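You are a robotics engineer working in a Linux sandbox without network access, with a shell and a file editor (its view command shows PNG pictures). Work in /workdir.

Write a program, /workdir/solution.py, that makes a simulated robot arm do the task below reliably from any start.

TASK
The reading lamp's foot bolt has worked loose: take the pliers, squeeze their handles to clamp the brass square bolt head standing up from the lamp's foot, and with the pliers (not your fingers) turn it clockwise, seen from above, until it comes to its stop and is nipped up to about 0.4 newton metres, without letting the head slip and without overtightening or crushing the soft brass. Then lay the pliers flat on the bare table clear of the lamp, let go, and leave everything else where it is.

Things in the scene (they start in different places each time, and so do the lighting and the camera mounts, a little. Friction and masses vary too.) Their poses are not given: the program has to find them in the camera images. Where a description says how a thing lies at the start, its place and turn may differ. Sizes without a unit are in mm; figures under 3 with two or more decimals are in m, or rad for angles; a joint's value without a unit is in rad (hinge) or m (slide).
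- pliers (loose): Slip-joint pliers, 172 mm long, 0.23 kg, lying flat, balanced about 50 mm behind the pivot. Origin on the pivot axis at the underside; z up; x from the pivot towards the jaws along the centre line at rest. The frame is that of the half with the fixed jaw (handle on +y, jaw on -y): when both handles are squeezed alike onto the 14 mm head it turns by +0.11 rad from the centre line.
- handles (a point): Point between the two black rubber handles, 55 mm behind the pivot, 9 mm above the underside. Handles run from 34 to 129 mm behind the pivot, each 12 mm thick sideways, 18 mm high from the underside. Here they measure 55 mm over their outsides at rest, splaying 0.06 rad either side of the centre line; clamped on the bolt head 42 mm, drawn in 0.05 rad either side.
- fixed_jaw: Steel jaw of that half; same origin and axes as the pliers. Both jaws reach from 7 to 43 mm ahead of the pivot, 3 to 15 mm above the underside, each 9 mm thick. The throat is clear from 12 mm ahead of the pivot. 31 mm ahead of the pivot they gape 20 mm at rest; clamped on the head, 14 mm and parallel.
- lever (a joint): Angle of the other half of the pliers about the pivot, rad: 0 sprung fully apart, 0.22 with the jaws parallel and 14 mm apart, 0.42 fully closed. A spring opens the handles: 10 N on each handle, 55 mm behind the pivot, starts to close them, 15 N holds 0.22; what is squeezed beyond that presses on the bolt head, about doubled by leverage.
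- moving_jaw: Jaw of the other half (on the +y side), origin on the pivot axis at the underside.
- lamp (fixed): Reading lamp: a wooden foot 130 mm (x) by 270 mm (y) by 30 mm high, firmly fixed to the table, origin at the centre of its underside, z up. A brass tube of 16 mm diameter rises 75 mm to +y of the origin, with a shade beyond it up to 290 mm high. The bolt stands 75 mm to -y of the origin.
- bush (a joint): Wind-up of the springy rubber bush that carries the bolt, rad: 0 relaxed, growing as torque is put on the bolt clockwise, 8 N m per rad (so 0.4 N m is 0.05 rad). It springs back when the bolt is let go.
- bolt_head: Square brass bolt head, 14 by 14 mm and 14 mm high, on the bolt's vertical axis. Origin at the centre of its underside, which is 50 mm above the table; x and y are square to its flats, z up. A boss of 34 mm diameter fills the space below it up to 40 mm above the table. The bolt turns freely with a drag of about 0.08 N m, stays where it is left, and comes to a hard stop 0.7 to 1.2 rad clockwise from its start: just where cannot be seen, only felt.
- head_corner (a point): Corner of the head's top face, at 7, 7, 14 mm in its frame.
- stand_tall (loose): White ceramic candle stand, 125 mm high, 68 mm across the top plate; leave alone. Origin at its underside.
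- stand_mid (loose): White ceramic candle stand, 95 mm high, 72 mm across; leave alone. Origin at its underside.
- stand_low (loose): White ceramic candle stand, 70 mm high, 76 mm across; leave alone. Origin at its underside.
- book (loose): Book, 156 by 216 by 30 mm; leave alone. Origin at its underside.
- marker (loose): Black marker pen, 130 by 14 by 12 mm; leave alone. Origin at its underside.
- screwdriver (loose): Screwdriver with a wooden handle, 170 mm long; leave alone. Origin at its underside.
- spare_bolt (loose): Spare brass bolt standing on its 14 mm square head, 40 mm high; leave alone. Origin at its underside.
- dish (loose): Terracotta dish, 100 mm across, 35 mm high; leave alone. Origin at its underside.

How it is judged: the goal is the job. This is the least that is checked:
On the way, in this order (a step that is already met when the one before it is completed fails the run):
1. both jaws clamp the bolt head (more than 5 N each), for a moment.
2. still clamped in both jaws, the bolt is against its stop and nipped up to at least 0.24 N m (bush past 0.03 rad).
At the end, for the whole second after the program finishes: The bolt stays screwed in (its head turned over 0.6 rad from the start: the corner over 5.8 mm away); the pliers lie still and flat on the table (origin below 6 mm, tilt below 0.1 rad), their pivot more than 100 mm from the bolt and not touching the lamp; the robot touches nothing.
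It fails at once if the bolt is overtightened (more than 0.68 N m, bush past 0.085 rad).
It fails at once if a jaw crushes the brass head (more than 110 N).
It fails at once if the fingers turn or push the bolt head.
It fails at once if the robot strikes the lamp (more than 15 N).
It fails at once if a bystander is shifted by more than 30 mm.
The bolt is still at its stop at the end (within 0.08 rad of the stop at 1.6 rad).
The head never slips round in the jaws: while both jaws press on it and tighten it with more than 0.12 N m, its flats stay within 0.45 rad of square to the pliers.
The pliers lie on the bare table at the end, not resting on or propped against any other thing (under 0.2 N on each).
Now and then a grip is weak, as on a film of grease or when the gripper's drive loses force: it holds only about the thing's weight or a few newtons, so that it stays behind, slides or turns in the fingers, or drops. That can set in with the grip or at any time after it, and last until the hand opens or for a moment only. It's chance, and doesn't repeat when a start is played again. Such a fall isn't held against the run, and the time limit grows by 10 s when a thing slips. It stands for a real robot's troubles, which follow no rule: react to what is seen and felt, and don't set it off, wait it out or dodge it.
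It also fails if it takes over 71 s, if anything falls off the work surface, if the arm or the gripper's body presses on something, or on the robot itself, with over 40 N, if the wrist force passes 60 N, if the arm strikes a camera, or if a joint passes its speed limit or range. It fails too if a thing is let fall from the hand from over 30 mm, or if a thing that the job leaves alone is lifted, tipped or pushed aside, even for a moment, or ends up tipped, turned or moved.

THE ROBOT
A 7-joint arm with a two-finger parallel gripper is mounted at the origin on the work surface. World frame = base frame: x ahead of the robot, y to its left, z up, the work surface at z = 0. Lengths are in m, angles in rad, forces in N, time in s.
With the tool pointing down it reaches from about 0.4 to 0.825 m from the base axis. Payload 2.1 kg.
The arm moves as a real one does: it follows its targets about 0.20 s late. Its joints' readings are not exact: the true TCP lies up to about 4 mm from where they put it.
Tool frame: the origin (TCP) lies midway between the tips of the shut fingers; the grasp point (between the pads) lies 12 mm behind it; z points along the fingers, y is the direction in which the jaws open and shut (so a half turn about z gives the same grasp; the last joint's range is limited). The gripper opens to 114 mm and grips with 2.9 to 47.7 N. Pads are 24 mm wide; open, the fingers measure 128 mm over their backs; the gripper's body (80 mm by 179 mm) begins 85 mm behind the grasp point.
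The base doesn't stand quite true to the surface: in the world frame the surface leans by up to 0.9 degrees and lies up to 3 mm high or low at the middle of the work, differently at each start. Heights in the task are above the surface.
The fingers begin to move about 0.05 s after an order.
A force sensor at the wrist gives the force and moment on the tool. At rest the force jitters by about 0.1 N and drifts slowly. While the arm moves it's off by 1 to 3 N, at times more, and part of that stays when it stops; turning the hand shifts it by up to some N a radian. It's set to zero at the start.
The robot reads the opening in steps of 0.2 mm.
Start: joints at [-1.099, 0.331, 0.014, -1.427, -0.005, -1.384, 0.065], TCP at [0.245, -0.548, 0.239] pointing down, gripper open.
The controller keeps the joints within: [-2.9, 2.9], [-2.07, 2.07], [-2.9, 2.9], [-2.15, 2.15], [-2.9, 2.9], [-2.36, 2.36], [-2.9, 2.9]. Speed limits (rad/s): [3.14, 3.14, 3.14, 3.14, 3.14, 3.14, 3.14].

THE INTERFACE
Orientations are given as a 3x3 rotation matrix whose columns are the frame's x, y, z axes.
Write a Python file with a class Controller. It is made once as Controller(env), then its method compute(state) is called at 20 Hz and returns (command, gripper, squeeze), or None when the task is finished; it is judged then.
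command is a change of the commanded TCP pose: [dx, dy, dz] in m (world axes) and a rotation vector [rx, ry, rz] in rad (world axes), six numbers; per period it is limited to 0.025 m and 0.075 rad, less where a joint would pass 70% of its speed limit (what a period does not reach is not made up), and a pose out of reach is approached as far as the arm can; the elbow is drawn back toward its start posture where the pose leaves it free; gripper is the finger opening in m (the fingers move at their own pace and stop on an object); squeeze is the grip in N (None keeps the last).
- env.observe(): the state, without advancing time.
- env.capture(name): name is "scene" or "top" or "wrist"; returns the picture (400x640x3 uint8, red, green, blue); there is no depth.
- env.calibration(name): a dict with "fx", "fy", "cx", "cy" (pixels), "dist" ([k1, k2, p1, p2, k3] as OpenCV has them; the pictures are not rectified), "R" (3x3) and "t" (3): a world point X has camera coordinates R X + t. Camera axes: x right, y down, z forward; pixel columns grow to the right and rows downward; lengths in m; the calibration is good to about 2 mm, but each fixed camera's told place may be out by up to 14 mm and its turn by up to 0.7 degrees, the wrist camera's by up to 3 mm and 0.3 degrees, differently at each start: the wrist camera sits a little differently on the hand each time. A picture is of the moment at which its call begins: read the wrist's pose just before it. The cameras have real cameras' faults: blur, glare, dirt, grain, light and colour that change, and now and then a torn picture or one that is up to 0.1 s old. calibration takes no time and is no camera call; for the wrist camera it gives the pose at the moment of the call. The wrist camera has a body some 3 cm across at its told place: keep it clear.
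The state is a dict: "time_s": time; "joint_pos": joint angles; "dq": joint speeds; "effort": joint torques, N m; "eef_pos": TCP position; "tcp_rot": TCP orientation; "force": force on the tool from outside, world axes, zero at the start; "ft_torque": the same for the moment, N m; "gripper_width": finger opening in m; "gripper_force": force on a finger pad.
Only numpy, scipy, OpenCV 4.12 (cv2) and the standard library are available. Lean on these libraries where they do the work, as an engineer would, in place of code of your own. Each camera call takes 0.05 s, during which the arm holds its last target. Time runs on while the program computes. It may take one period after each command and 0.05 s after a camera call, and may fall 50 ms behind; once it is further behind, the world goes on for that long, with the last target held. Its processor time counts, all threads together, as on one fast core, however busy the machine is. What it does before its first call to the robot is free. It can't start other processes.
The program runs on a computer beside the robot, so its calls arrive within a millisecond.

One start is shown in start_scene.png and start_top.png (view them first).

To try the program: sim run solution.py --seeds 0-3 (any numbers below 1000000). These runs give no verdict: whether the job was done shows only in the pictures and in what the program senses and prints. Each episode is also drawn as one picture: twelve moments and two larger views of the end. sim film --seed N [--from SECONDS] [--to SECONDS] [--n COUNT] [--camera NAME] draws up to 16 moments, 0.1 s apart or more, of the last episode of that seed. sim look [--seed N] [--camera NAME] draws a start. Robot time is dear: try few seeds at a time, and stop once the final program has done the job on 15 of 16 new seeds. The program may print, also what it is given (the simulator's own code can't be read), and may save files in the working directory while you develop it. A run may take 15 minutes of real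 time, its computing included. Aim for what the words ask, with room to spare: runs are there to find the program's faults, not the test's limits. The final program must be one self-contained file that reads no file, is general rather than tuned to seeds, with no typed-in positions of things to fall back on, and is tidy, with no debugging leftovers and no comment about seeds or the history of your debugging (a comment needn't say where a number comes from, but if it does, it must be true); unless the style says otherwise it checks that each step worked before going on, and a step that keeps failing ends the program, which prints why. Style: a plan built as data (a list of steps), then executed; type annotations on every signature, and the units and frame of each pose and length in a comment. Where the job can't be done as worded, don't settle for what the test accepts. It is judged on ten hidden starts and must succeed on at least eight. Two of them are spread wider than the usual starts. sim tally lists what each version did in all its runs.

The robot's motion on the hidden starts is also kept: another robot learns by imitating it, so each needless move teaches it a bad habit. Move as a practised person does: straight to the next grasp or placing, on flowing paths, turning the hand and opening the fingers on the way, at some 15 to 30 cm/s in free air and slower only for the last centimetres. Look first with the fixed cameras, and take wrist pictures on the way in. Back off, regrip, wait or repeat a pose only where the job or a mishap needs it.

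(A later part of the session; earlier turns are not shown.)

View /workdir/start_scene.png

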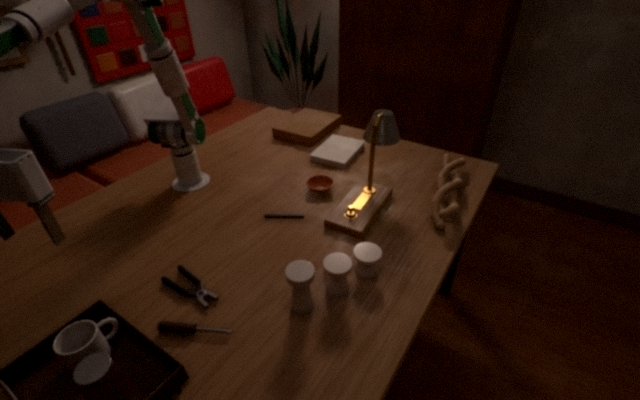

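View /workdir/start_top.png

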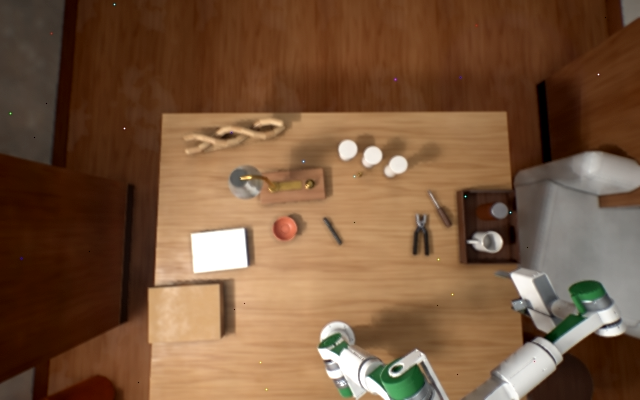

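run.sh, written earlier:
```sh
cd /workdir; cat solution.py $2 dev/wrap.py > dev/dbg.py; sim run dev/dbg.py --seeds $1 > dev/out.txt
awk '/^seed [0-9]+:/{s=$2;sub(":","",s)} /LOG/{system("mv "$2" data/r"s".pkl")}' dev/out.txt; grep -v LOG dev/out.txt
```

```bash
cd /workdir; cp solution.py dev/v1_solution.py; cat > dev/edit1.py <<'E'
s=open('dev/v1_solution.py').read()
def rep(a,b):
    global s
    assert a in s,a
    s=s.replace(a,b)
def cut(a,b,new):
    global s
    i=s.index(a);j=s.index(b,i) if b else len(s)
    s=s[:i]+new+s[j:]
rep("from collections import deque\n","from collections import Counter, deque\nfrom enum import Enum, auto\n")
cut("class StepFailed","# ------",'''class Trouble(Enum):
    """Kinds of failure, each with its own plan in REMEDIES."""
    UNSEEN = auto()
    LOST = auto()
    NO_GRIP = auto()
    POOR_GRIP = auto()
    POOR_BITE = auto()
    CLAMP_GAVE = auto()
    NO_STOP = auto()


class StepFailed(Exception):
    def __init__(self, trouble: Trouble, reason: str) -> None:
        super().__init__(reason)
        self.trouble = trouble


''')
cut("def pliers_outline","RING_OUTLINE",'''def pliers_outline(lever: float = 0.0) -> Array:
    parts = pliers_parts(lever)
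    handles = np.vstack([box_outline(p, 0.0165, 0.0145, (14, 0, 14, 5)) for p in parts["handle"]])
    handles[:, :2] -= 0.0004 * handles[:, 3:5]  # their edges are rounded
    jaws = [box_outline(p, 0.015, 0.0, (8, 5, 8, 0)) for p in parts["jaw"]]
    return np.vstack([handles, *jaws, circle_outline(0.0058, 0.0195, 0.0, 16)])


''')
rep("def find_ring(",'''def fit_lying_pliers(view: View, guess: Pose, may_tilt: bool) -> Fit:
    """Refine the pose of pliers that lie open, level or, if may_tilt, possibly propped up."""
    level = fit_outline(view, pliers_outline(), make_pose(*guess[:4]),
                        make_pose(0.01, 0.01, 0.015, 0.1, 1e-4, 1e-4), (8, 6, 4, 3, 2.5))
    if not may_tilt:
        return level
    propped = fit_outline(view, pliers_outline(), np.r_[level.pose[:4], guess[4:]],
                          make_pose(0.02, 0.02, 0.03, 0.1, 0.2, 0.1), (10, 8, 6, 4, 3, 2.5))
    return propped if tilt(propped.pose) > 0.09 and propped.matched > level.matched else level


def fit_held_pliers(view: View, guess: Pose, lever: float) -> Fit:
    """Refine the pose of gripped pliers, which can pitch about the pads but not roll."""
    pads = make_pose(GRIP_X - 0.01, 0.0, 0.01)  # pliers frame
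    outline = pliers_outline(lever) - pads
    fit = fit_outline(view, outline, compose(guess, pads),
                      make_pose(0.005, 0.005, 0.003, 0.05, 0.1, 1e-4), (8, 5, 3, 2.5))
    return fit._replace(pose=compose(fit.pose, invert(pads)))


def find_ring(''')
cut("    def __init__(self, top: View, scene: View)","    def foot_gap",'''    def __init__(self, top: View, scene: View) -> None:
        self.lamp, self.lamp_score = find_lamp(top, scene)
        self.stands = find_stands(top, scene)
        above, aside = (np.clip(clutter_map(view) - 3.5, 0, 6) for view in (top, scene))
        self.clutter = (above + 0.5 * aside + 50 * (self.foot_gap(TABLE.xy) < 0.01)).astype(np.float32)
        self.offset = np.zeros(2)  # true place less the place that the top camera gives: m, world

    def room(self, hand: Pose, held: Optional[Pose] = None) -> float:
        """Least gap (m) from the hand, and the pliers held in it (hand frame), to the stands,
        the lamp's uprights and the end of the arm's reach."""
        tube, shade = self.lamp[:2] + turn2d([[0, TUBE_Y], [0, SHADE_Y]], self.lamp[3])
        posts = np.vstack([self.stands, [*tube, 0.012, LAMP_TOP_Z], [*shade, 0.06, LAMP_TOP_Z],
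                           [*self.lamp[:2], BOSS_RADIUS, HEAD_TOP_Z]])
        hull = HAND_HULL if held is None else np.vstack([HAND_HULL, place(held, PLIERS_HULL)])
        points = place(hand, hull)
        beside = np.linalg.norm(points[:, None, :2] - self.offset - posts[:, :2], axis=2) - posts[:, 2]
        gaps = np.maximum(beside, points[:, 2:] - posts[:, 3])
        gaps[len(HAND_HULL):, -1] = np.inf  # the pliers may touch the bolt
        radius = np.hypot(*place(hand, WRIST)[:2])
        return float(min(gaps.min(), radius - WRIST_REACH[0], WRIST_REACH[1] - radius))

''')
rep("REACH = (0.385, 0.81)  # of the wrist from the base axis, m","WRIST_REACH = (0.32, 0.84)  # from the base axis, m")
rep("TUBE_Y = 0.150\n","TUBE_Y = 0.150\nSHADE_Y = 0.225\nLAMP_TOP_Z = 0.290\n")
rep("np.arange(-7, 6) * 0.1]","np.arange(-7, 8) * 0.1]")
rep("FULL_TURN = 1.35","FULL_TURN = 1.33")
rep("TIP_GAP = 0.003 ","TIP_GAP = 0.0025 ")
cut("        gaps = np.array([self.room(hand_at_bolt","        ahead =",'''        hands = [hand_at_bolt(bolt, heading, held) for heading in HEADINGS]
        gaps = np.array([self.room(hand, held) if twist(hand) < 2.6 else 0.0 for hand in hands])
''')
rep("range(int(FULL_TURN / HEADINGS[1]) + 2)])","range(48)])")
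rep("* HEADINGS[1], least[-1]","* HEADINGS[1], least[int(FULL_TURN / HEADINGS[1])]")
cut("    def choose_spot","def reachable",'''    def choose_spot(self, hand: Pose, held: Pose) -> Pose:
        """A pose on the bare table, a short way from the hand, for the pliers held (hand frame)."""
        busy = sum(weight * cv2.dilate(self.clutter, cv2.getStructuringElement(cv2.MORPH_ELLIPSE, (cells, cells)))
                   for cells, weight in ((19, 0.2), (29, 0.01)))
        to_stands = np.linalg.norm(TABLE.xy[:, :, None] - self.stands[:, :2], axis=3).min(2)
        busy += (6 * np.clip(0.2 - to_stands, 0, None)).astype(np.float32)
        spots = TABLE.xy[::3, ::3].reshape(-1, 2)
        spots = spots[(np.linalg.norm(spots - self.lamp[:2], axis=1) > 0.14)
                      & (np.abs(spots - TABLE_CENTRE) < TABLE_HALF - 0.1).all(1)]
        options = []
        for turn in np.arange(-5, 6) * 0.3:
            yaw = hand[3] + turn
            grips = spots + self.offset + turn2d([GRIP_X, 0], yaw)
            cost = (TABLE.lookup(busy, spots[:, None] + turn2d(PLIERS_HULL[:, :2], yaw)).max(1)
                    + np.linalg.norm(grips - hand[:2], axis=1) + 0.08 * abs(turn)
                    + 10 * np.clip(0.40 - np.hypot(*grips.T), 0, None))
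            options += [(cost[i], make_pose(*(spots[i] + self.offset), 0.0, yaw))
                        for i in np.argsort(cost)[:200:5]]
        options.sort(key=lambda option: option[0])
        for _, spot in options:
            down = hand_for(spot, held)
            if (twist(down) < 2.6 and self.room(down, held) > 0.025
                    and self.clear_at(TOP_TRAVEL_Z, hand, down, held)):
                return spot
        return options[0][1]


def twist(hand: Pose) -> float:
    """How far (rad) the hand is turned from pointing away from the robot's base."""
    return float(abs(wrap(hand[3] - np.arctan2(hand[1], hand[0]))))


''')
cut("    def travel_height","    def free_turns",'''    def clear_at(self, z: float, start: Pose, end: Pose, held: Optional[Pose]) -> bool:
        """Whether the way between two hand poses is clear with the TCP at height z (m, world)."""
        path = np.linspace(start, end, 14)
        path[:, 2] = TOP_TRAVEL_Z
        margin = min(0.03, *(self.room(pose, held) - 0.004 for pose in path[[0, -1]]))
        path[:, 2] = z
        return all(self.room(pose, held) > margin for pose in path)

    def travel_height(self, start: Pose, end: Pose, held: Optional[Pose], lowest: float) -> float:
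        """The lowest TCP height (m, world) from lowest up that is clear between two hand poses."""
        clear = (z for z in np.arange(lowest, TOP_TRAVEL_Z, 0.015) if self.clear_at(z, start, end, held))
        return float(next(clear, max(lowest, TOP_TRAVEL_Z)))

''')
rep("BITE_Z = 0.048","TOP_TRAVEL_Z = 0.17  # TCP height that clears the tallest stand: m, world\nBITE_Z = 0.048")
rep('"""The next command; the goal waits for the hand when a period\'s limit holds it back."""','"""The next command: towards the smoothed goal, within the limits of one period."""')
rep('''    def wrench(self) -> Array:
        """Force (N) and moment (N m) on the tool, world axes."""
        return np.r_[self.state["force"], self.state["ft_torque"]]
''','''    def wrench(self, periods: int = 1) -> Array:
        """Force (N) and moment about the sensor (N m), world axes: the median of the last periods."""
        return np.median(list(self.wrenches)[-periods:], 0)
''')
rep('''        self.state, self.time = state, float(state["time_s"])
''','''        self.time = float(state["time_s"])
        self.width, self.pad_force = self.opening, 0.0  # as read: m, N
        self.wrenches: deque[Array] = deque(maxlen=20)
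''')
rep('''        self.state, self.time, self.pose = state, state["time_s"], pose
''','''        self.time, self.pose = state["time_s"], pose
        self.width, self.pad_force = state["gripper_width"], state["gripper_force"]
        self.wrenches.append(np.r_[state["force"], state["ft_torque"]])
''')
cut("OPEN_WIDTH, CARRY",None,open('dev/job.txt').read())
open('solution.py','w').write(s)
E
cat > dev/job.txt <<'E'
OPEN_WIDTH = 0.070  # m
CARRY_WIDTH = 0.0535  # the spring holds the handles against the pads, the jaws still gape: m
CLAMPED_WIDTHS = (0.0375, 0.0425)  # what the fingers read with the jaws on the head's flats, m
CARRY_SQUEEZE, CLAMP_SQUEEZE = 20.0, 44.0  # N
WORKING_LEAN = 0.35  # the most the hand may lean on the pliers while turning the bolt, rad
BITE = np.array([BITE_X, 0.0, 0.009])  # between the jaws: m, pliers frame
SENSOR = np.array([0.0, 0.0, 0.21])  # the point that moments are read about: m, hand frame
NIP_TORQUE, DRAG_TORQUE = 0.40, 0.08  # N m
WIND_UP = 5.0  # stiffness of bush, pliers and arm together, N m per rad
LOOK_OFFSET = (0.0, -0.048, 0.05)  # jaws beside the bolt, out of the camera's way: m, pliers frame
ENTRY_OFFSET = (-0.027, 0.0, 0.0)  # jaws just short of the head: m, pliers frame
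TRIES = 4  # failures of one step that end the program


class BoltSighting(NamedTuple):
    position: Array  # m, world
    weight: float
    yaw_scores: Array  # for each of HEAD_YAWS


def ignore() -> None:
    """Watch nothing during a move."""


class Job:
    """What is known about the scene, and the actions that the plan is made of."""

    def __init__(self, env: Any, arm: Arm) -> None:
        self.env, self.arm = env, arm
        self.around: Surroundings
        self.home = arm.pose.copy()  # out of the fixed cameras' way
        self.pictured = -np.inf  # time of the last wrist picture, s
        self.pliers = make_pose()  # where they lie, or were last felt
        self.fallen = False  # they may lie propped on something
        self.sightings = 0  # of the lying pliers, in a row and agreeing
        self.table_z = 0.0  # m, world
        self.held = make_pose()  # the pliers in the hand frame
        self.gripped = make_pose()  # the same when the fingers closed
        self.empty_periods = self.weak_periods = self.odd_pictures = 0
        self.bolt = make_pose()
        self.bolt_sightings: list[BoltSighting] = []
        self.turns = np.zeros(0), np.zeros(0)  # see Surroundings.free_turns
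        self.heading = 0.0  # of the pliers as they bite: rad, world
        self.free_turn = 0.0  # room to turn from that heading, rad
        self.unloaded = np.zeros(6)  # the sensor's reading with the pliers held free
        self.turned = 0.0  # rad
        self.on_bolt = self.tight = False

    def note(self, *a): pass

    # Looking and feeling

    def fixed_view(self, name: str) -> View:
        """The median of three pictures, which drops a torn one."""
        a, b, c = (self.env.capture(name) for _ in range(3))
        return View(np.clip(c, np.minimum(a, b), np.maximum(a, b)), self.env.calibration(name))

    def wrist_view(self) -> tuple[View, Pose]:
        """A wrist picture with the gripper masked, and the hand's pose when it was taken."""
        state, calibration = self.env.observe(), self.env.calibration("wrist")
        view, hand = View(self.env.capture("wrist"), calibration), Arm.read(state)
        inner = state["gripper_width"] / 2
        finger = prism(rectangle(-0.013, 0.013, inner, inner + 0.012), 0.0, 0.1)
        for side in (1, -1):
            view.hide(place(hand, finger * [1, side, 1]))
        view.visible[-30:] = 0
        self.pictured = state["time_s"]
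        return view, hand

    def picture_due(self) -> bool:
        return self.arm.time - self.pictured > (0.28 if self.arm.speed > 0.05 else 0.12)

    def sight_pliers(self) -> None:
        """Refine where the pliers lie, once the wrist camera is near them."""
        if not self.picture_due() or np.linalg.norm(self.arm.pose[:2] - self.pliers[:2]) > 0.17:
            return
        view, _ = self.wrist_view()
        middle = place(self.pliers, np.array([(TIP_X + TAIL_X) / 2, 0.0, 0.0]))
        guess, score = find_pliers(view, Grid(middle, 0.145, 0.003), middle[2],
                                   self.pliers[3] + np.arange(-3, 4) * 0.06)
        fit = fit_lying_pliers(view, np.r_[guess[:4], self.pliers[4:]], self.fallen)
        self.note('pliers', score, fit)
        if score > 0.25 and fit.matched > 0.58 and fit.seen > 0.65:
            agrees = np.linalg.norm(fit.pose[:2] - self.pliers[:2]) < 0.003
            self.sightings = self.sightings + 1 if agrees else 1
            self.pliers = fit.pose

    def lever(self) -> float:
        """How far (rad) the fingers hold the pliers closed, short of clamping."""
        return float(max(0.0, 0.0562 - self.arm.width) / 0.067)

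    def sight_held(self, view: View, hand: Pose) -> None:
        """Follow the pliers in the hand, and fail if they have slid or turned too far."""
        fit = fit_held_pliers(view, compose(hand, self.held), self.lever())
        held = compose(invert(hand), fit.pose)
        if fit.matched > 0.55:
            self.held += 0.35 * (held - self.held)
        moved = np.linalg.norm(place(held, BITE) - place(self.gripped, BITE))
        self.note('held', held, fit.matched, (place(held, BITE) - place(self.gripped, BITE)) * 1e3, self.arm.pad_force)
        self.odd_pictures = self.odd_pictures + 1 if fit.matched < 0.45 or moved > 0.013 else 0
        if self.odd_pictures >= 2:
            raise StepFailed(Trouble.POOR_GRIP, "the pliers have shifted in the fingers")

    def sight_bolt(self, view: View, hand: Pose) -> None:
        """Refine the bolt's place from its ring, and the head's yaw from its top edges."""
        if np.linalg.norm(view.centre[:2] - self.bolt[:2]) > 0.2:
            return
        pliers = compose(hand, self.held)
        for polygons in pliers_parts(self.lever()).values():
            for polygon in polygons:
                view.hide(place(pliers, prism(polygon, 0.0, 0.018)))
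        guess, contrast = find_ring(view, self.bolt, 0.04)
        with_head = view.visible.copy()
        view.hide(guess[:3] + prism(circle_outline(0.008, 0, 0, 8), HEAD_TOP_Z - 2 * HEAD_HALF, HEAD_TOP_Z))
        fit = fit_outline(view, RING_OUTLINE, guess, make_pose(0.01, 0.01, 0.03, 1e-4, 1e-4, 1e-4),
                          (3, 2, 2), dark_line_strength)
        view.visible = with_head
        self.note('ring', contrast, fit, self.arm.speed)
        if contrast < 0.1 or fit.matched < 0.8 or fit.seen < 0.45 or abs(fit.pose[2] - self.table_z) > 0.025:
            return
        nearness = (fit.seen * 0.28 / np.linalg.norm(view.centre - fit.pose[:3])) ** 4
        self.bolt_sightings.append(BoltSighting(fit.pose[:3], nearness / (1 + (self.arm.speed / 0.04) ** 2),
                                                nearness * head_yaw_scores(view, fit.pose)))
        positions, weights, scores = map(np.array, zip(*self.bolt_sightings))
        agree = np.linalg.norm(positions - positions[weights.argmax()], axis=1) < 0.01
        self.bolt = make_pose(*np.average(positions, 0, weights * agree), HEAD_YAWS[scores[agree].sum(0).argmax()])
        self.choose_heading()
        self.note('bolt', self.bolt[:4], HEAD_YAWS[scores[-1].argmax()], weights[-1], self.heading, self.free_turn)

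    def choose_heading(self) -> None:
        """Pick the heading with the most room to turn; square to the head once that is seen."""
        free, gaps = self.turns
        merit = (np.minimum(free, max(FULL_TURN - self.turned, 0.5)) + 4 * np.clip(gaps, 0, 0.03)
                 - 0.06 * np.abs(wrap(HEADINGS - self.heading)))
        if self.bolt_sightings:
            merit[np.abs(wrap(HEADINGS - self.bolt[3], np.pi / 2)) > HEADINGS[1] / 2] = -np.inf
        else:
            merit = sum(np.roll(merit, k) for k in range(-22, 23))
        self.heading, self.free_turn = HEADINGS[merit.argmax()], free[merit.argmax()]

    def feel_grip(self) -> None:
        """Fail if the fingers are empty, or hold weakly while there is still work for them."""
        arm = self.arm
        self.empty_periods = self.empty_periods + 1 if arm.pad_force < 0.4 and arm.width < 0.0545 else 0
        self.weak_periods = self.weak_periods + 1 if arm.pad_force < 5.5 else 0
        if not self.empty_periods:
            self.pliers = compose(arm.pose, self.held)
        if self.empty_periods >= 3:
            raise StepFailed(Trouble.LOST, "the pliers have left the fingers")
        if self.weak_periods >= 4 and not self.empty_periods and self.working:
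            raise StepFailed(Trouble.POOR_GRIP, "the grip is weak")

    def bolt_load(self) -> tuple[Array, float]:
        """The level force (N, world) on the jaws and the clockwise torque (N m) on the bolt.

        Both come from the moment, which is read far more steadily than the force: no force on the
        jaws has a moment about the line from the sensor to the jaws, so that part is torque alone.
        """
        moment = (self.arm.wrench() - self.unloaded)[3:]
        lever = rotation(self.arm.pose) @ (place(self.held, BITE) - SENSOR)
        return np.array([moment[1], -moment[0]]) / lever[2], float(moment @ lever / lever[2])

    # Moving

    def glide(self, target: Callable[[], Pose], speed: float, watch: Callable[[], None] = ignore) -> Action:
        """Run the goal to a target at a speed (m/s); the hand flows on into the next move."""
        arrived = False
        while not arrived:
            watch()
            arrived = self.arm.advance(target(), speed)
            yield self.arm.tick()

    def settle(self, target: Callable[[], Pose], done: Callable[[], bool], limit: float,
               watch: Callable[[], None] = ignore) -> Action:
        """Keep the goal on a target until done, for at most limit (s)."""
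        end = self.arm.time + limit
        while not done() and self.arm.time < end:
            watch()
            self.arm.advance(target(), NEAR_SPEED)
            yield self.arm.tick()

    def rise(self, z: float, watch: Callable[[], None] = ignore) -> Action:
        """Straight up until the TCP is at z (m, world) or above."""
        up = self.arm.goal.copy()
        up[2] = max(up[2], z)
        yield from self.glide(lambda: up, NEAR_SPEED, watch)
        self.arm.in_contact = False

    def lower(self, target: Pose, speed: float, limit: float, watch: Callable[[], None] = ignore) -> Action:
        """Go down to a pose at a speed (m/s), stopping where the hand is borne up by limit (N)."""
        arm = self.arm
        end = arm.time + abs(arm.pose[2] - target[2]) / speed + 0.8
        while arm.pose[2] > target[2] + 0.0008 and arm.time < end:
            watch()
            if min(w[2] for w in list(arm.wrenches)[-2:]) - arm.wrench(20)[2] > limit and arm.speed < 0.06:
                arm.steer(np.r_[arm.goal[:2], arm.pose[2] + 0.0007, arm.goal[3:]])
                self.note('touch', arm.pose, target)
                break
            arm.advance(target, speed)
            yield arm.tick()
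        arm.in_contact = True

    def comply(self, turn: float = 0.0) -> Command:
        """One period of giving way to side forces on the jaws, turning clockwise (rad) about them."""
        force, _ = self.bolt_load()
        bite = place(self.held, BITE)
        goal = self.arm.goal - make_pose(yaw=turn)
        goal[:3] += place(self.arm.goal, bite) - place(goal, bite)
        goal[:2] += np.clip(5e-5 * force, -4e-4, 4e-4)
        self.arm.steer(goal)
        return self.arm.tick()

    # The steps

    def survey(self) -> Action:
        top, scene = self.fixed_view("top"), self.fixed_view("scene")
        self.around = Surroundings(top, scene)
        self.bolt = self.around.lamp.copy()
        self.pliers, score = find_pliers_on_table(top, scene)
        yield self.arm.tick()
        if self.around.lamp_score < 0.3 or score < 0.35:
            raise StepFailed(Trouble.UNSEEN, "the fixed cameras do not show the lamp and the pliers")

    def search(self) -> Action:
        """Look for fallen pliers from above where they were last, then with the fixed cameras."""
        arm = self.arm
        self.fallen, self.on_bolt, arm.opening = True, False, OPEN_WIDTH
        arm.goal = arm.pose.copy()
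        over = make_pose(*(self.pliers[:2] + turn2d([-0.03, 0], arm.pose[3])), TOP_TRAVEL_Z, arm.pose[3])
        yield from self.rise(self.around.travel_height(arm.pose, over, None, 0.1))
        yield from self.glide(lambda: over, FREE_SPEED)
        yield from self.settle(lambda: over, lambda: span(arm.pose - over) < 0.006, 1.5)
        view, _ = self.wrist_view()
        guesses = [find_pliers(view, Grid(over, 0.28, CELL), self.table_z + z, ALL_YAWS) for z in (0.0, 0.025)]
        fits = [fit_lying_pliers(view, guess, True) for guess, score in guesses if score > 0.25]
        best = max(fits, key=lambda fit: fit.matched, default=None)
        self.note('search', str(guesses), str(fits))
        if best and best.matched > 0.58 and best.seen > 0.45:
            self.pliers = best.pose
            return
        yield from self.glide(lambda: self.home, FREE_SPEED)
        self.pliers, score = find_pliers_on_table(self.fixed_view("top"), self.fixed_view("scene"))
        if score < 0.35:
            raise StepFailed(Trouble.LOST, "no camera shows the pliers")

    def reach(self) -> Action:
        arm = self.arm
        self.sightings = 0
        first_seen = self.pliers.copy()
        grip = self.around.choose_grip(self.pliers)
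        first = reachable(compose(self.pliers, grip))
        self.note('grip', grip, self.around.room(first))

        def above(height: float) -> Pose:
            hand = compose(self.pliers, grip) + make_pose(z=height)
            hand[3] = first[3] + wrap(hand[3] - first[3])
            return hand

        def off_line() -> float:
            return span((arm.pose - above(0.0)) * [1, 1, 0, 1, 1, 1])

        def ready() -> bool:
            return self.sightings >= 2 and off_line() < 0.004 and arm.pose[2] < above(0.07)[2]

        arm.opening, arm.squeeze = OPEN_WIDTH, CARRY_SQUEEZE
        if off_line() > 0.03:
            travel_z = self.around.travel_height(arm.pose, first, None, 0.11)
            yield from self.rise(travel_z)
            yield from self.glide(lambda: above(travel_z - first[2]), FREE_SPEED, self.sight_pliers)
        else:
            yield from self.rise(above(0.03)[2])
        yield from self.glide(lambda: above(0.03), NEAR_SPEED, self.sight_pliers)
        yield from self.settle(lambda: above(0.03), ready, 2.0, self.sight_pliers)
        if self.sightings < 2 or off_line() > 0.015:
            raise StepFailed(Trouble.LOST, "the hand cannot be lined up with the pliers")
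        yield from self.glide(lambda: above(0.012), 0.06, self.sight_pliers)
        yield from self.lower(above(0.0), TOUCH_SPEED, 4.0)
        if arm.pose[2] > above(0.008)[2]:
            raise StepFailed(Trouble.LOST, "the fingers met something on the way down")
        if not self.around.offset.any() and not self.fallen:
            self.around.offset, self.table_z = (self.pliers - first_seen)[:2], self.pliers[2]
            self.bolt[:3] += [*self.around.offset, self.table_z]

    def grip(self) -> Action:
        arm = self.arm
        self.gripped = compose(invert(arm.pose), self.pliers) * [1, 0, 1, 0, 1, 0]
        self.held = self.gripped.copy()
        self.empty_periods = self.weak_periods = self.odd_pictures = 0
        self.note('held0', self.held)

        def closed() -> bool:
            return arm.width < CARRY_WIDTH + 0.001 and arm.pad_force > 6.0

        arm.opening = CARRY_WIDTH
        yield from self.settle(lambda: arm.goal, closed, 0.8)
        if not closed():
            raise StepFailed(Trouble.NO_GRIP, "the fingers have no firm hold of the handles")
        if np.linalg.norm((place(self.pliers, BITE) - self.bolt[:3])[:2]) < 0.035:
            from_under_head = arm.goal + make_pose(*turn2d([-0.035, 0], self.pliers[3]), 0.006)
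            yield from self.glide(lambda: from_under_head, 0.06)
        if tilt(self.gripped) > WORKING_LEAN and not self.tight:
            raise StepFailed(Trouble.POOR_GRIP, "there was room only for a leaning grip")

    def at_bolt(self, offset: Sequence[float] = (0.0, 0.0, 0.0)) -> Pose:
        return hand_at_bolt(self.bolt, self.heading, self.held, offset)

    def carry(self) -> Action:
        arm = self.arm
        self.working = True
        self.bolt_sightings = []
        self.turns = self.around.free_turns(self.bolt, self.held)
        self.heading = np.arctan2(self.bolt[1], self.bolt[0]) + FULL_TURN / 2
        self.choose_heading()
        travel_z = self.around.travel_height(arm.pose, self.at_bolt(LOOK_OFFSET), self.held, 0.1)

        def beside(lowest: float = 0.0) -> Pose:
            hand = self.at_bolt(LOOK_OFFSET)
            hand[2] = max(hand[2], lowest)
            while self.around.room(hand, self.held) < 0.012 and hand[2] < TOP_TRAVEL_Z:
                hand[2] += 0.01
            return hand

        def watch() -> None:
            self.feel_grip()
            if self.picture_due():
                view, hand = self.wrist_view()
                self.sight_held(view, hand)
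                self.sight_bolt(view, hand)

        def sure() -> bool:
            return sum(s.weight + 0.04 for s in self.bolt_sightings) > 1.3

        yield from self.rise(travel_z, self.feel_grip)
        yield from self.glide(lambda: beside(travel_z), FREE_SPEED, watch)
        yield from self.glide(beside, NEAR_SPEED, watch)
        yield from self.settle(beside, lambda: sure() and span(arm.goal - beside()) < 0.01, 3.0, watch)
        if not sure():
            self.bolt[:2] += turn2d([0.005, -0.02], self.heading)
            raise StepFailed(Trouble.POOR_BITE, "the wrist camera does not show the bolt")
        self.around.offset = (self.bolt - self.around.lamp)[:2]

    def seat(self) -> Action:
        """Bring the jaws down behind the head and slide them onto it."""
        arm = self.arm
        entry, seated = self.at_bolt(ENTRY_OFFSET), self.at_bolt()

        def watch() -> None:
            self.feel_grip()
            if np.linalg.norm(self.bolt_load()[0]) > 5.0:
                raise StepFailed(Trouble.POOR_BITE, "the jaws ran against the head")

        self.on_bolt = True
        yield from self.glide(lambda: entry, NEAR_SPEED, self.feel_grip)
        yield from self.settle(lambda: entry, lambda: span(arm.pose - entry) < 0.004, 1.5, self.feel_grip)
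        self.unloaded = arm.wrench(8)
        self.sight_held(*self.wrist_view())
        yield from self.glide(self.at_bolt, TOUCH_SPEED, watch)
        self.unloaded = arm.wrench(14)
        seated = self.at_bolt()
        yield from self.settle(lambda: seated, lambda: span(arm.pose - seated) < 0.0012, 0.6, watch)
        arm.in_contact = True
        self.sight_held(*self.wrist_view())

    def clamp(self) -> Action:
        arm = self.arm
        arm.opening = 0.03
        for squeeze in np.minimum(np.arange(14.0, 56.0, 3.0), CLAMP_SQUEEZE):
            arm.squeeze = squeeze
            yield self.comply()
            self.feel_grip()
        self.note('clamped', arm.width, arm.pad_force)
        if arm.pad_force < 0.8 * CLAMP_SQUEEZE:
            raise StepFailed(Trouble.POOR_GRIP, "the fingers cannot squeeze the handles")
        if not CLAMPED_WIDTHS[0] < arm.width < CLAMPED_WIDTHS[1]:
            raise StepFailed(Trouble.POOR_BITE, "the jaws are not on the head's flats")

    def tighten(self) -> Action:
        """Turn until the torque has risen from the free bolt's drag to the nip.

        The command never leads the hand by more than the wind-up that is still wanted, so the
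        arm's lag cannot carry the torque far past the nip when the stop comes.
        """
        arm = self.arm
        start, width, turned_before = arm.pose[3], arm.width, self.turned
        angles, torques = [], []
        drag = DRAG_TORQUE  # as the drifting sensor reads it, N m
        nipped, end = 0, arm.time + 20.0
        while nipped < 8:
            angle = start - arm.pose[3]
            self.turned = turned_before + angle
            self.pliers = compose(arm.pose, self.held)
            if arm.pad_force < 0.7 * CLAMP_SQUEEZE or abs(arm.width - width) > 0.002:
                arm.steer(arm.pose)
                raise StepFailed(Trouble.CLAMP_GAVE, "the clamp gave way")
            angles.append(angle)
            torques.append(self.bolt_load()[1])
            rise = np.mean(torques[-2:]) - drag
            earlier = [t for a, t in zip(angles, torques) if 0.06 < angle - a < 0.22]
            if rise < 0.08 and len(earlier) > 5:
                drag = float(np.clip(np.median(earlier), DRAG_TORQUE - 0.15, DRAG_TORQUE + 0.12))
            wanted = NIP_TORQUE - DRAG_TORQUE - rise
            self.note('turn', start - arm.goal[3], angle, torques[-1], drag, (arm.wrench() - self.unloaded)[5] - np.cross(rotation(arm.pose) @ place(self.held, BITE), (arm.wrench() - self.unloaded)[:3])[2], turn2d(self.bolt_load()[0], -arm.pose[3]), arm.width)
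            if self.turned > FULL_TURN + 0.6 or arm.time > end:
                raise StepFailed(Trouble.NO_STOP, "the bolt does not come up tight")
            if angle > self.free_turn - 0.03 and rise < 0.08:
                raise StepFailed(Trouble.POOR_BITE, "there is no room to turn further with this bite")
            nipped = nipped + 1 if wanted < 0.03 else max(nipped - 1, 0)
            lead = arm.pose[3] - arm.goal[3]
            turn = 0.5 * (wanted / WIND_UP - lead)
            fastest = np.interp(self.turned, [0.3, 0.5], [0.3, 0.16]) * PERIOD
            slowest = 0.001 if wanted > 0.02 and lead < 0.012 else 0.0 if wanted > -0.04 else -0.01
            yield self.comply(np.clip(turn, slowest, fastest if wanted > 0 else 0.0))
        self.tight = True
        print(f"Bolt turned {self.turned:.2f} rad and nipped up to {DRAG_TORQUE + rise:.2f} N m.")

    def unclamp(self) -> Action:
        """Let the jaws spring open and lift them off the head."""
        arm = self.arm
        self.working = False
        arm.in_contact = True
        arm.steer(arm.pose)
        for opening in np.arange(min(arm.width, CARRY_WIDTH), CARRY_WIDTH + 0.004, 0.0012):
            arm.opening = min(opening, CARRY_WIDTH)
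            yield self.comply()
            self.feel_grip()
        arm.squeeze = CARRY_SQUEEZE
        if arm.width < CARRY_WIDTH - 0.002:
            raise StepFailed(Trouble.POOR_BITE, "the jaws have not opened")
        clear = arm.goal + make_pose(z=0.03)
        yield from self.glide(lambda: clear, 0.08, self.feel_grip)
        self.on_bolt = False

    def lay_down(self) -> Action:
        arm = self.arm
        self.working = False
        spot = self.around.choose_spot(arm.goal, self.held)
        spot[2] = (self.table_z + self.bolt[2]) / 2
        down = hand_for(spot, self.held)
        over = down.copy()
        over[2] = self.around.travel_height(arm.goal, down, self.held, 0.09)
        self.note('spot', spot)
        yield from self.rise(over[2], self.feel_grip)
        yield from self.glide(lambda: over, FREE_SPEED, self.feel_grip)
        yield from self.glide(lambda: down + make_pose(z=0.015), NEAR_SPEED, self.feel_grip)
        yield from self.lower(down - make_pose(z=0.015), 0.025, 3.0)
        if arm.pose[2] > down[2] + 0.008:
            yield from self.lower(down - make_pose(z=0.005), 0.025, 7.0)
        self.pliers = compose(arm.pose, self.held)
        self.fallen = abs(arm.pose[2] - down[2]) > 0.012

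    def let_go(self) -> Action:
        arm = self.arm
        arm.opening = OPEN_WIDTH
        yield from self.settle(lambda: arm.goal, lambda: arm.width > OPEN_WIDTH - 0.004, 1.5)
        if arm.pad_force > 1.0:
            raise StepFailed(Trouble.LOST, "the fingers have not let go")

    def withdraw(self) -> Action:
        """Lift the hand away, and see on the way that the pliers lie flat where they were put."""
        arm = self.arm
        laid, up = self.pliers.copy(), arm.goal + make_pose(z=0.07)
        self.sightings, self.fallen = 0, True

        def lying() -> bool:
            return (self.sightings > 0 and tilt(self.pliers) < 0.1 and self.pliers[2] < self.table_z + 0.014
                    and np.linalg.norm((self.pliers - laid)[:2]) < 0.02)

        yield from self.rise(up[2])
        yield from self.settle(lambda: up, lambda: lying() and span(arm.pose - up) < 0.005, 1.5, self.sight_pliers)
        if not lying():
            raise StepFailed(Trouble.LOST, "the pliers do not lie flat where they were put")


# ------------------------------------------------------------------------------------ the plan

class Step(NamedTuple):
    name: str
    action: Callable[[Job], Action]  # checks its own outcome, and raises StepFailed
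    needed: Callable[[Job], bool]


def always(job: Job) -> bool:
    return True


def while_loose(job: Job) -> bool:
    return not job.tight


def while_on_bolt(job: Job) -> bool:
    return job.on_bolt


SURVEY = [Step("survey the table", Job.survey, always)]
SEARCH = [Step("find the pliers again", Job.search, always)]
TAKE = [Step("reach for the pliers", Job.reach, always),
        Step("grip the handles", Job.grip, always)]
APPROACH = [Step("carry the pliers to the bolt", Job.carry, while_loose),
            Step("seat the jaws round the head", Job.seat, while_loose)]
TURN = [Step("clamp the head", Job.clamp, while_loose),
        Step("turn and nip up the bolt", Job.tighten, while_loose)]
LEAVE = [Step("take the jaws off the head", Job.unclamp, while_on_bolt)]
PUT_DOWN = [Step("lay the pliers down", Job.lay_down, always),
            Step("let go", Job.let_go, always)]
FINISH = LEAVE + PUT_DOWN + [Step("withdraw", Job.withdraw, always)]

PLAN = SURVEY + TAKE + APPROACH + TURN + FINISH
# What takes the place of the rest of the plan when a step fails.
REMEDIES = {
    Trouble.UNSEEN: PLAN,
    Trouble.LOST: SEARCH + TAKE + APPROACH + TURN + FINISH,
    Trouble.NO_GRIP: TAKE + APPROACH + TURN + FINISH,
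    Trouble.POOR_GRIP: LEAVE + PUT_DOWN + TAKE + APPROACH + TURN + FINISH,
    Trouble.POOR_BITE: LEAVE + APPROACH + TURN + FINISH,
    Trouble.CLAMP_GAVE: TURN + FINISH,
    Trouble.NO_STOP: FINISH,
}


class Controller:
    def __init__(self, env: Any) -> None:
        self.arm = Arm(env.observe())
        self.job = Job(env, self.arm)
        self.commands = self.execute(PLAN)

    def execute(self, plan: Sequence[Step]) -> Action:
        steps = deque(plan)
        failures: Counter[str] = Counter()
        while steps:
            step = steps.popleft()
            try:
                if step.needed(self.job):
                    yield from step.action(self.job)
            except StepFailed as failure:
                print(f"{self.arm.time:.1f} s, {step.name}: {failure}.")
                failures[step.name] += 1
                if failures[step.name] >= TRIES:
                    print("Giving up: this step keeps failing.")
                    return
                steps = deque(REMEDIES[failure.trouble])
        print("Done." if self.job.tight else "Stopped with the bolt not tight.")

    def compute(self, state: dict) -> Optional[Command]:
        self.arm.update(state)
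        return next(self.commands, None)
E
python3 dev/edit1.py; python3 - <<'E'
s=open('solution.py').read()
s=s.replace("def search_lines(",'''ALL_YAWS = np.arange(60) * np.pi / 30  # rad, world


def find_pliers_on_table(top: View, scene: View) -> tuple[Pose, float]:
    """The pliers in the top view or, where that match is poor, in the better of the two views."""
    found = find_pliers(top, TABLE, 0.0, ALL_YAWS)
    if found[1] > 0.5:
        return found
    return max(found, find_pliers(scene, TABLE, 0.0, ALL_YAWS), key=lambda match: match[1])


def search_lines(''')
s=s.replace("        self.on_bolt = self.tight = False\n","        self.working = False  # the pliers are on their way to the bolt, or on it\n        self.on_bolt = self.tight = False\n")
s=s.replace("entry, seated = self.at_bolt(ENTRY_OFFSET), self.at_bolt()","entry = self.at_bolt(ENTRY_OFFSET)")
open('solution.py','w').write(s)
E
cat > dev/touch.py <<'E'

def touchtest(job):
    arm=job.arm;g=arm.goal.copy();z0=arm.pose[2];m0=arm.wrench(5)
    job.note('tt0',job.held,(place(job.held,BITE)-place(job.gripped,BITE))*1e3)
    while arm.pose[2]>z0-.02:
        d=arm.wrench()-m0
        job.note('tt',(z0-arm.pose[2])*1e3,d[2],(d[3:]@rotation(arm.pose))[1])
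        if (z0-arm.pose[2])>.015:break
        if job.picture_due():
            v,h=job.wrist_view();f=fit_held_pliers(v,compose(h,job.held),job.lever());job.note('tv',(z0-h[2])*1e3,(place(f.pose,BITE)[2]-job.bolt[2])*1e3,compose(invert(h),f.pose)[[0,4]],f.matched)
        arm.advance(g-make_pose(z=.02),.01);yield arm.tick()
PLAN=SURVEY+TAKE+APPROACH+[Step('t',touchtest,always)]
E
bash dev/run.sh 1,2,9 dev/touch.py; python3 dev/show.py 1,2,9 tv tt0 touch held0;  python3 dev/show.py 1,2,9 tt | awk '{printf "%.1f:%.1f/%.2f ",$3,$4,$5} /==/{print}'; python3 dev/show.py 1,2,9 held
```

```text
seed 1: ran (16.72 s, 1.32 s of it while the program computed)
  peaks (forces smoothed over 0.04 s; joint_speed as a share of its limit): {'wrist_N': 5.71, 'joint_speed': 0.33}
  printed:
    Stopped with the bolt not tight.
seed 2: ran (16.88 s, 1.28 s of it while the program computed)
  peaks (forces smoothed over 0.04 s; joint_speed as a share of its limit): {'wrist_N': 3.54, 'joint_speed': 0.53}
  printed:
    Stopped with the bolt not tight.
seed 9: ran (16.39 s, 1.29 s of it while the program computed)
  peaks (forces smoothed over 0.04 s; joint_speed as a share of its limit): {'wrist_N': 7.51, 'joint_speed': 0.33}
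  printed:
    Stopped with the bolt not tight.
seed 1 drawn, picture: /workdir/pics/film_49_1.png
seed 2 drawn, picture: /workdir/pics/film_49_2.png
seed 9 drawn, picture: /workdir/pics/film_49_9.png
3 run
== 1
5.33 held0 [ 0.0555  0.     -0.0033  0.      0.0009  0.    ]
12.72 tt0 [ 0.055   0.0007 -0.0016 -0.013   0.0504 -0.    ] [-0.1409  0.2692  0.1477]
12.88 tv 0.1966 56.1668 [0.0549 0.0538] 0.7582
13.03 tv 0.3942 56.6871 [0.055  0.0467] 0.7253
13.18 tv 0.8482 55.8943 [0.0549 0.0489] 0.7582
13.32 tv 1.6177 55.1983 [0.0549 0.0524] 0.7582
13.47 tv 2.5572 54.4735 [0.055  0.0472] 0.7582
13.62 tv 3.5389 53.0056 [0.0549 0.0499] 0.7473
13.78 tv 4.5291 52.1579 [0.0549 0.0504] 0.7253
13.93 tv 5.5251 50.6881 [0.0549 0.0557] 0.6813
14.07 tv 6.5231 49.6958 [0.055  0.0513] 0.6813
14.22 tv 7.5377 49.5519 [0.055  0.0474] 0.7363
14.38 tv 8.5460 48.2626 [0.055  0.0493] 0.7473
14.53 tv 9.5414 47.7307 [0.055  0.0465] 0.7582
14.68 tv 10.5235 46.4269 [0.0549 0.0552] 0.7692
14.82 tv 11.4522 46.6623 [0.055  0.0361] 0.7253
14.97 tv 12.3778 47.0376 [0.0552 0.0211] 0.7253
15.12 tv 13.3231 46.8365 [0.0544 0.0831] 0.7386
15.28 tv 14.2775 47.2704 [0.0544 0.0674] 0.7386
== 2
6.48 held0 [ 0.0566  0.      0.007  -0.     -0.2001  0.    ]
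12.88 tt0 [ 0.0579  0.001   0.0088  0.0386 -0.1909 -0.0073] [1.3806 2.2038 1.4924]
13.03 tv -0.0787 56.6310 [ 0.0576 -0.1933] 0.6875
13.18 tv -0.0164 58.6128 [ 0.0585 -0.2011] 0.7207
13.33 tv 0.2397 56.4533 [ 0.0575 -0.1951] 0.7143
13.48 tv 0.8262 55.7088 [ 0.0575 -0.1936] 0.7500
13.63 tv 1.5269 56.1115 [ 0.0581 -0.1958] 0.7143
13.78 tv 2.2564 55.9367 [ 0.0583 -0.1976] 0.7117
13.93 tv 3.6049 54.8426 [ 0.0585 -0.1984] 0.7748
14.08 tv 4.8994 53.5647 [ 0.0585 -0.1991] 0.7658
14.23 tv 6.0250 52.3030 [ 0.0584 -0.1989] 0.7477
14.38 tv 7.0825 51.2542 [ 0.0585 -0.1988] 0.7387
14.53 tv 8.1059 50.2207 [ 0.0584 -0.1984] 0.7838
14.68 tv 9.1134 49.3782 [ 0.0584 -0.199 ] 0.7207
14.83 tv 10.0449 48.8915 [ 0.0586 -0.2037] 0.7838
14.98 tv 10.8699 48.7354 [ 0.0585 -0.2105] 0.7658
15.13 tv 11.9431 48.8340 [ 0.0586 -0.2229] 0.7748
15.28 tv 13.0400 49.3595 [ 0.0587 -0.2366] 0.7297
15.43 tv 14.0772 49.3864 [ 0.0588 -0.2473] 0.7477
== 9
5.59 held0 [ 0.0552 -0.     -0.0034 -0.      0.0017 -0.    ]
12.14 tt0 [ 0.0547 -0.0022 -0.0009 -0.0041  0.0488  0.0001] [-0.1302 -2.3061  1.0688]
12.29 tv -0.0514 56.5744 [0.0548 0.0467] 0.7188
12.44 tv 0.0482 56.4006 [0.0548 0.0415] 0.7684
12.59 tv 0.4789 55.8396 [0.0548 0.0427] 0.7263
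12.74 tv 1.2310 55.0893 [0.0549 0.0412] 0.7158
12.89 tv 2.1702 54.3418 [0.0548 0.0422] 0.7216
13.04 tv 3.1601 53.6269 [0.0549 0.0381] 0.7053
13.19 tv 4.1480 52.2701 [0.0549 0.0399] 0.7053
13.34 tv 5.1209 51.6059 [0.0548 0.0404] 0.7368
13.49 tv 6.0978 50.7706 [0.0548 0.0363] 0.7216
13.64 tv 7.0653 49.8736 [0.0549 0.0379] 0.7053
13.79 tv 8.0230 48.9802 [0.0548 0.0381] 0.7423
13.94 tv 8.9711 47.9578 [0.0549 0.038 ] 0.7158
14.09 tv 9.9155 47.1779 [0.0549 0.037 ] 0.7188
14.24 tv 10.8312 46.5452 [0.055  0.0327] 0.7396
14.39 tv 11.7109 46.7200 [0.055  0.0231] 0.7320
14.54 tv 12.6005 46.6238 [0.0552 0.0161] 0.6979
14.69 tv 13.5174 46.8684 [0.0553 0.0023] 0.7423
14.84 tv 14.4320 46.6120 [0.0547 0.0358] 0.7917
14.99 tv 14.9579 46.9505 [ 0.0552 -0.0056] 0.7423
0.0:0.0/0.00 == 1
0.0:-0.1/0.00 0.2:-0.4/-0.00 0.2:-0.7/-0.00 0.3:-0.5/-0.01 0.4:-0.4/-0.00 0.7:-0.3/-0.01 0.8:-0.4/-0.01 1.3:-0.5/-0.01 1.6:-0.6/-0.01 2.2:-0.7/-0.01 2.6:-0.3/-0.01 3.2:-0.3/-0.01 3.5:-0.4/-0.01 4.2:-0.8/-0.00 4.5:-0.6/-0.01 5.2:-0.6/0.00 5.5:-0.8/0.00 6.2:-0.9/-0.00 6.5:-0.6/-0.01 7.2:-0.1/-0.01 7.5:-0.1/-0.00 8.2:-0.5/-0.00 8.5:-0.3/-0.00 9.2:-0.9/-0.01 9.5:-0.7/-0.00 10.2:-0.7/-0.01 10.5:-0.7/-0.01 11.2:-0.6/-0.02 11.5:-0.1/-0.03 12.1:-0.1/-0.04 12.4:0.3/-0.06 13.0:0.3/-0.06 13.3:0.5/-0.07 14.0:0.3/-0.08 14.3:0.4/-0.09 14.9:0.5/-0.09 15.2:1.1/-0.10 0.0:0.0/0.00 == 2
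0.0:-0.0/-0.00 -0.1:-0.4/0.01 -0.1:-0.4/0.02 -0.1:-0.3/0.02 -0.0:-0.5/0.02 0.1:-0.3/0.01 0.2:-0.3/0.03 0.6:-0.4/0.01 0.8:-0.2/0.02 1.3:-0.5/0.02 1.5:-0.1/0.02 2.0:-0.4/0.01 2.3:-0.3/0.02 3.1:-0.4/0.02 3.6:-0.4/0.03 4.5:-0.6/0.02 4.9:-0.5/0.02 5.7:-0.3/0.01 6.0:-0.4/0.02 6.8:-0.4/0.02 7.1:-0.6/0.02 7.8:-0.2/0.01 8.1:-0.8/0.03 8.8:-0.0/0.02 9.1:-0.1/0.02 9.8:-0.1/0.02 10.0:0.1/0.02 10.6:0.4/0.01 10.9:0.9/0.01 11.6:1.1/0.02 11.9:1.3/0.02 12.7:1.1/0.02 13.0:1.3/0.01 13.8:1.2/0.01 14.1:1.4/0.01 14.8:1.2/0.01 15.1:1.5/0.01 0.0:0.0/0.00 == 9
0.0:-0.0/-0.00 -0.0:0.0/0.01 -0.1:0.2/0.01 -0.0:0.3/0.01 0.0:0.3/0.01 0.3:0.3/0.01 0.5:0.3/0.01 1.0:0.4/0.01 1.2:0.2/0.01 1.9:0.3/0.01 2.2:0.4/0.01 2.9:0.5/0.01 3.2:0.2/0.01 3.8:0.3/0.01 4.1:0.5/0.01 4.8:0.3/0.00 5.1:0.0/0.01 5.8:-0.0/-0.00 6.1:-0.0/0.00 6.8:-0.2/0.00 7.1:0.2/0.00 7.7:-0.2/0.01 8.0:0.0/0.00 8.7:0.1/0.01 9.0:-0.0/0.00 9.6:0.1/0.00 9.9:0.1/0.01 10.6:0.2/0.00 10.8:0.1/-0.00 11.4:0.2/-0.02 11.7:0.1/-0.01 12.3:0.5/-0.02 12.6:0.7/-0.03 13.2:1.3/-0.04 13.5:1.4/-0.04 14.1:1.6/-0.05 14.4:1.7/-0.06 14.8:4.1/-0.04 15.0:5.2/-0.02 15.2:8.2/0.00 == 1
6.28 held [ 0.0551  0.0005 -0.0023 -0.0093  0.0501 -0.    ] 0.8111 [-0.0676  0.2467 -0.5717] 8.5038
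6.58 held [ 0.0548  0.0006 -0.0024 -0.0084  0.0577 -0.    ] 0.7333 [-0.2733  0.3083 -0.86  ] 8.4925
6.88 held [ 0.0545  0.0006 -0.0022 -0.0075  0.0702 -0.    ] 0.5862 [-0.5026  0.362  -1.0461] 8.5012
7.17 held [ 0.0547  0.0006 -0.0027 -0.0084  0.0572 -0.    ] 0.7556 [-0.3957  0.2878 -1.1737] 8.5071
7.47 held [ 0.0546  0.0006 -0.0026 -0.0077  0.055  -0.    ] 0.7802 [-0.4651  0.3586 -1.0345] 8.5088
7.78 held [ 0.0546  0.0006 -0.0028 -0.0081  0.0573 -0.    ] 0.7363 [-0.4627  0.309  -1.2817] 8.5088
8.07 held [ 0.0551  0.0009 -0.001  -0.0058  0.0395  0.    ] 0.7778 [-0.1369  0.6989  1.0575] 8.5115
8.38 held [ 0.056   0.0011  0.0018 -0.0007 -0.0002  0.0001] 0.8000 [0.5036 1.1031 5.1081] 8.5124
8.68 held [ 0.0568  0.0013  0.0016  0.0079 -0.0369  0.0004] 0.7128 [0.9504 1.526  6.0539] 8.5134
8.97 held [ 0.0563  0.0014  0.0015 -0.0001 -0.0034  0.0002] 0.7419 [0.751  1.3721 4.8725] 8.5133
9.28 held [ 0.0562  0.0013  0.0014 -0.0025 -0.0002  0.0001] 0.7500 [0.7166 1.2114 4.7041] 8.5130
9.57 held [ 0.0562  0.0011  0.0009 -0.0064  0.0068  0.0001] 0.7912 [0.6915 0.865  4.0304] 8.5089
9.88 held [ 0.0561  0.0009  0.0006 -0.0086  0.0138  0.0001] 0.7912 [0.7187 0.6305 3.4585] 8.5076
10.12 held [ 0.0548  0.0005 -0.0024 -0.0143  0.0544  0.0001] 0.7473 [-0.3318  0.0132 -0.7622] 8.4951
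10.28 held [ 0.0547  0.0004 -0.0025 -0.0139  0.0602  0.0001] 0.7473 [-0.3844  0.0102 -1.0754] 8.5027
10.43 held [ 0.0547  0.0004 -0.0024 -0.0137  0.0593  0.    ] 0.7582 [-0.3724 -0.0011 -0.9939] 8.5043
11.43 held [ 0.0549  0.0007 -0.0015 -0.0133  0.058  -0.    ] 0.7692 [-0.1603  0.3288  0.0333] 8.5310
12.72 held [ 0.0549  0.0007 -0.0017 -0.0147  0.0525 -0.0001] 0.7253 [-0.2031  0.2508 -0.0292] 8.5155
== 2
7.68 held [ 0.0567  0.0005  0.0066  0.0331 -0.1668 -0.0066] 0.7290 [ 0.5939  1.5366 -1.4296] 8.6972
7.98 held [ 0.0565  0.0005  0.0065  0.0337 -0.154  -0.0067] 0.8333 [ 0.5195  1.5305 -1.83  ] 8.6965
8.28 held [ 0.0567  0.0006  0.0059  0.0336 -0.1507 -0.0066] 0.7255 [ 0.7586  1.6278 -2.5543] 8.7144
8.58 held [ 0.0567  0.0006  0.0065  0.0353 -0.1433 -0.0069] 0.6765 [ 0.8709  1.7345 -2.1843] 8.7016
8.88 held [ 0.0568  0.0007  0.007   0.0371 -0.1534 -0.0071] 0.7451 [ 0.8242  1.8501 -1.3474] 8.7037
9.18 held [ 0.0587  0.0015  0.0117  0.0464 -0.2002 -0.0085] 0.7411 [2.1288 2.8697 4.6322] 8.7053
9.48 held [ 0.0569  0.0008  0.0076  0.0379 -0.1633 -0.0071] 0.8137 [ 0.8132  1.9967 -0.508 ] 8.7014
9.78 held [ 0.0569  0.0009  0.008   0.0389 -0.1628 -0.0073] 0.8529 [ 0.8485  2.1082 -0.094 ] 8.6997
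10.08 held [ 0.0563  0.0008  0.0078  0.0417 -0.1415 -0.0078] 0.6961 [ 0.5216  2.0787 -0.9734] 8.6996
10.38 held [ 0.0566  0.0008  0.0079  0.0404 -0.1624 -0.0076] 0.7647 [ 0.4894  2.0412 -0.1927] 8.7084
10.53 held [ 0.0568  0.0008  0.0073  0.0377 -0.1727 -0.0071] 0.7664 [ 0.6225  1.9955 -0.514 ] 8.6991
10.68 held [ 0.0573  0.0009  0.0072  0.0381 -0.1895 -0.0072] 0.7589 [ 0.808   2.0219 -0.1561] 8.7004
10.83 held [ 0.0572  0.0009  0.0071  0.0375 -0.19   -0.0071] 0.7768 [ 0.7206  2.0077 -0.2688] 8.6983
11.78 held [ 0.0582  0.0012  0.0094  0.0405 -0.1977 -0.0076] 0.8304 [1.6373 2.3866 2.3407] 8.7037
12.88 held [ 0.0586  0.0012  0.0101  0.0378 -0.2009 -0.0071] 0.7117 [2.0002 2.3067 3.0691] 8.6963
== 9
6.69 held [ 0.0541 -0.0027 -0.0031 -0.0086  0.0689  0.    ] 0.7629 [-0.5966 -2.9232 -1.81  ] 8.6843
6.99 held [ 0.0541 -0.0026 -0.0031 -0.0084  0.0656 -0.    ] 0.7604 [-0.6398 -2.872  -1.6677] 8.6745
7.29 held [ 0.054  -0.0027 -0.0032 -0.0112  0.0746 -0.    ] 0.6771 [-0.6652 -3.0242 -2.0795] 8.6835
7.59 held [ 0.054  -0.0026 -0.0029 -0.0099  0.0767 -0.    ] 0.6667 [-0.6643 -2.8705 -1.892 ] 8.6904
7.89 held [ 0.0542 -0.0024 -0.0026 -0.0073  0.0644  0.    ] 0.6667 [-0.5658 -2.6407 -1.1187] 8.6892
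8.19 held [ 0.0544 -0.0024 -0.0017 -0.0071  0.054   0.    ] 0.7368 [-0.4063 -2.5932  0.0207] 8.6922
8.49 held [ 0.0556 -0.002   0.0014 -0.0016  0.0173  0.0002] 0.7158 [ 0.4674 -2.0328  4.2909] 8.6917
8.79 held [ 0.0554 -0.002   0.0004 -0.0002  0.0202  0.0003] 0.7053 [ 0.3508 -2.0004  3.2381] 8.6953
9.09 held [ 0.0556 -0.0017  0.0014  0.0006  0.0186  0.0003] 0.7368 [ 0.4763 -1.6902  4.2358] 8.7026
9.39 held [ 0.0546 -0.0021 -0.0008 -0.0037  0.0552  0.0001] 0.8229 [-0.1599 -2.2629  0.9421] 8.6920
9.69 held [ 0.0542 -0.0021  0.0001  0.001   0.0793  0.0003] 0.8511 [-0.4383 -2.055   1.0416] 8.6689
9.94 held [ 0.0545 -0.0022 -0.0006 -0.0026  0.0581  0.0002] 0.8105 [-0.32   -2.2462  0.9854] 8.6968
10.09 held [ 0.0546 -0.0022 -0.0012 -0.0032  0.0523  0.0001] 0.7526 [-0.2228 -2.3028  0.6569] 8.6977
11.09 held [ 0.0548 -0.0022 -0.0009 -0.0046  0.0456  0.    ] 0.7895 [-0.0677 -2.3425  1.1257] 8.7011
12.14 held [ 0.0548 -0.0022 -0.0011 -0.0059  0.0448 -0.    ] 0.7423 [-0.0942 -2.4073  0.9158] 8.6947
```

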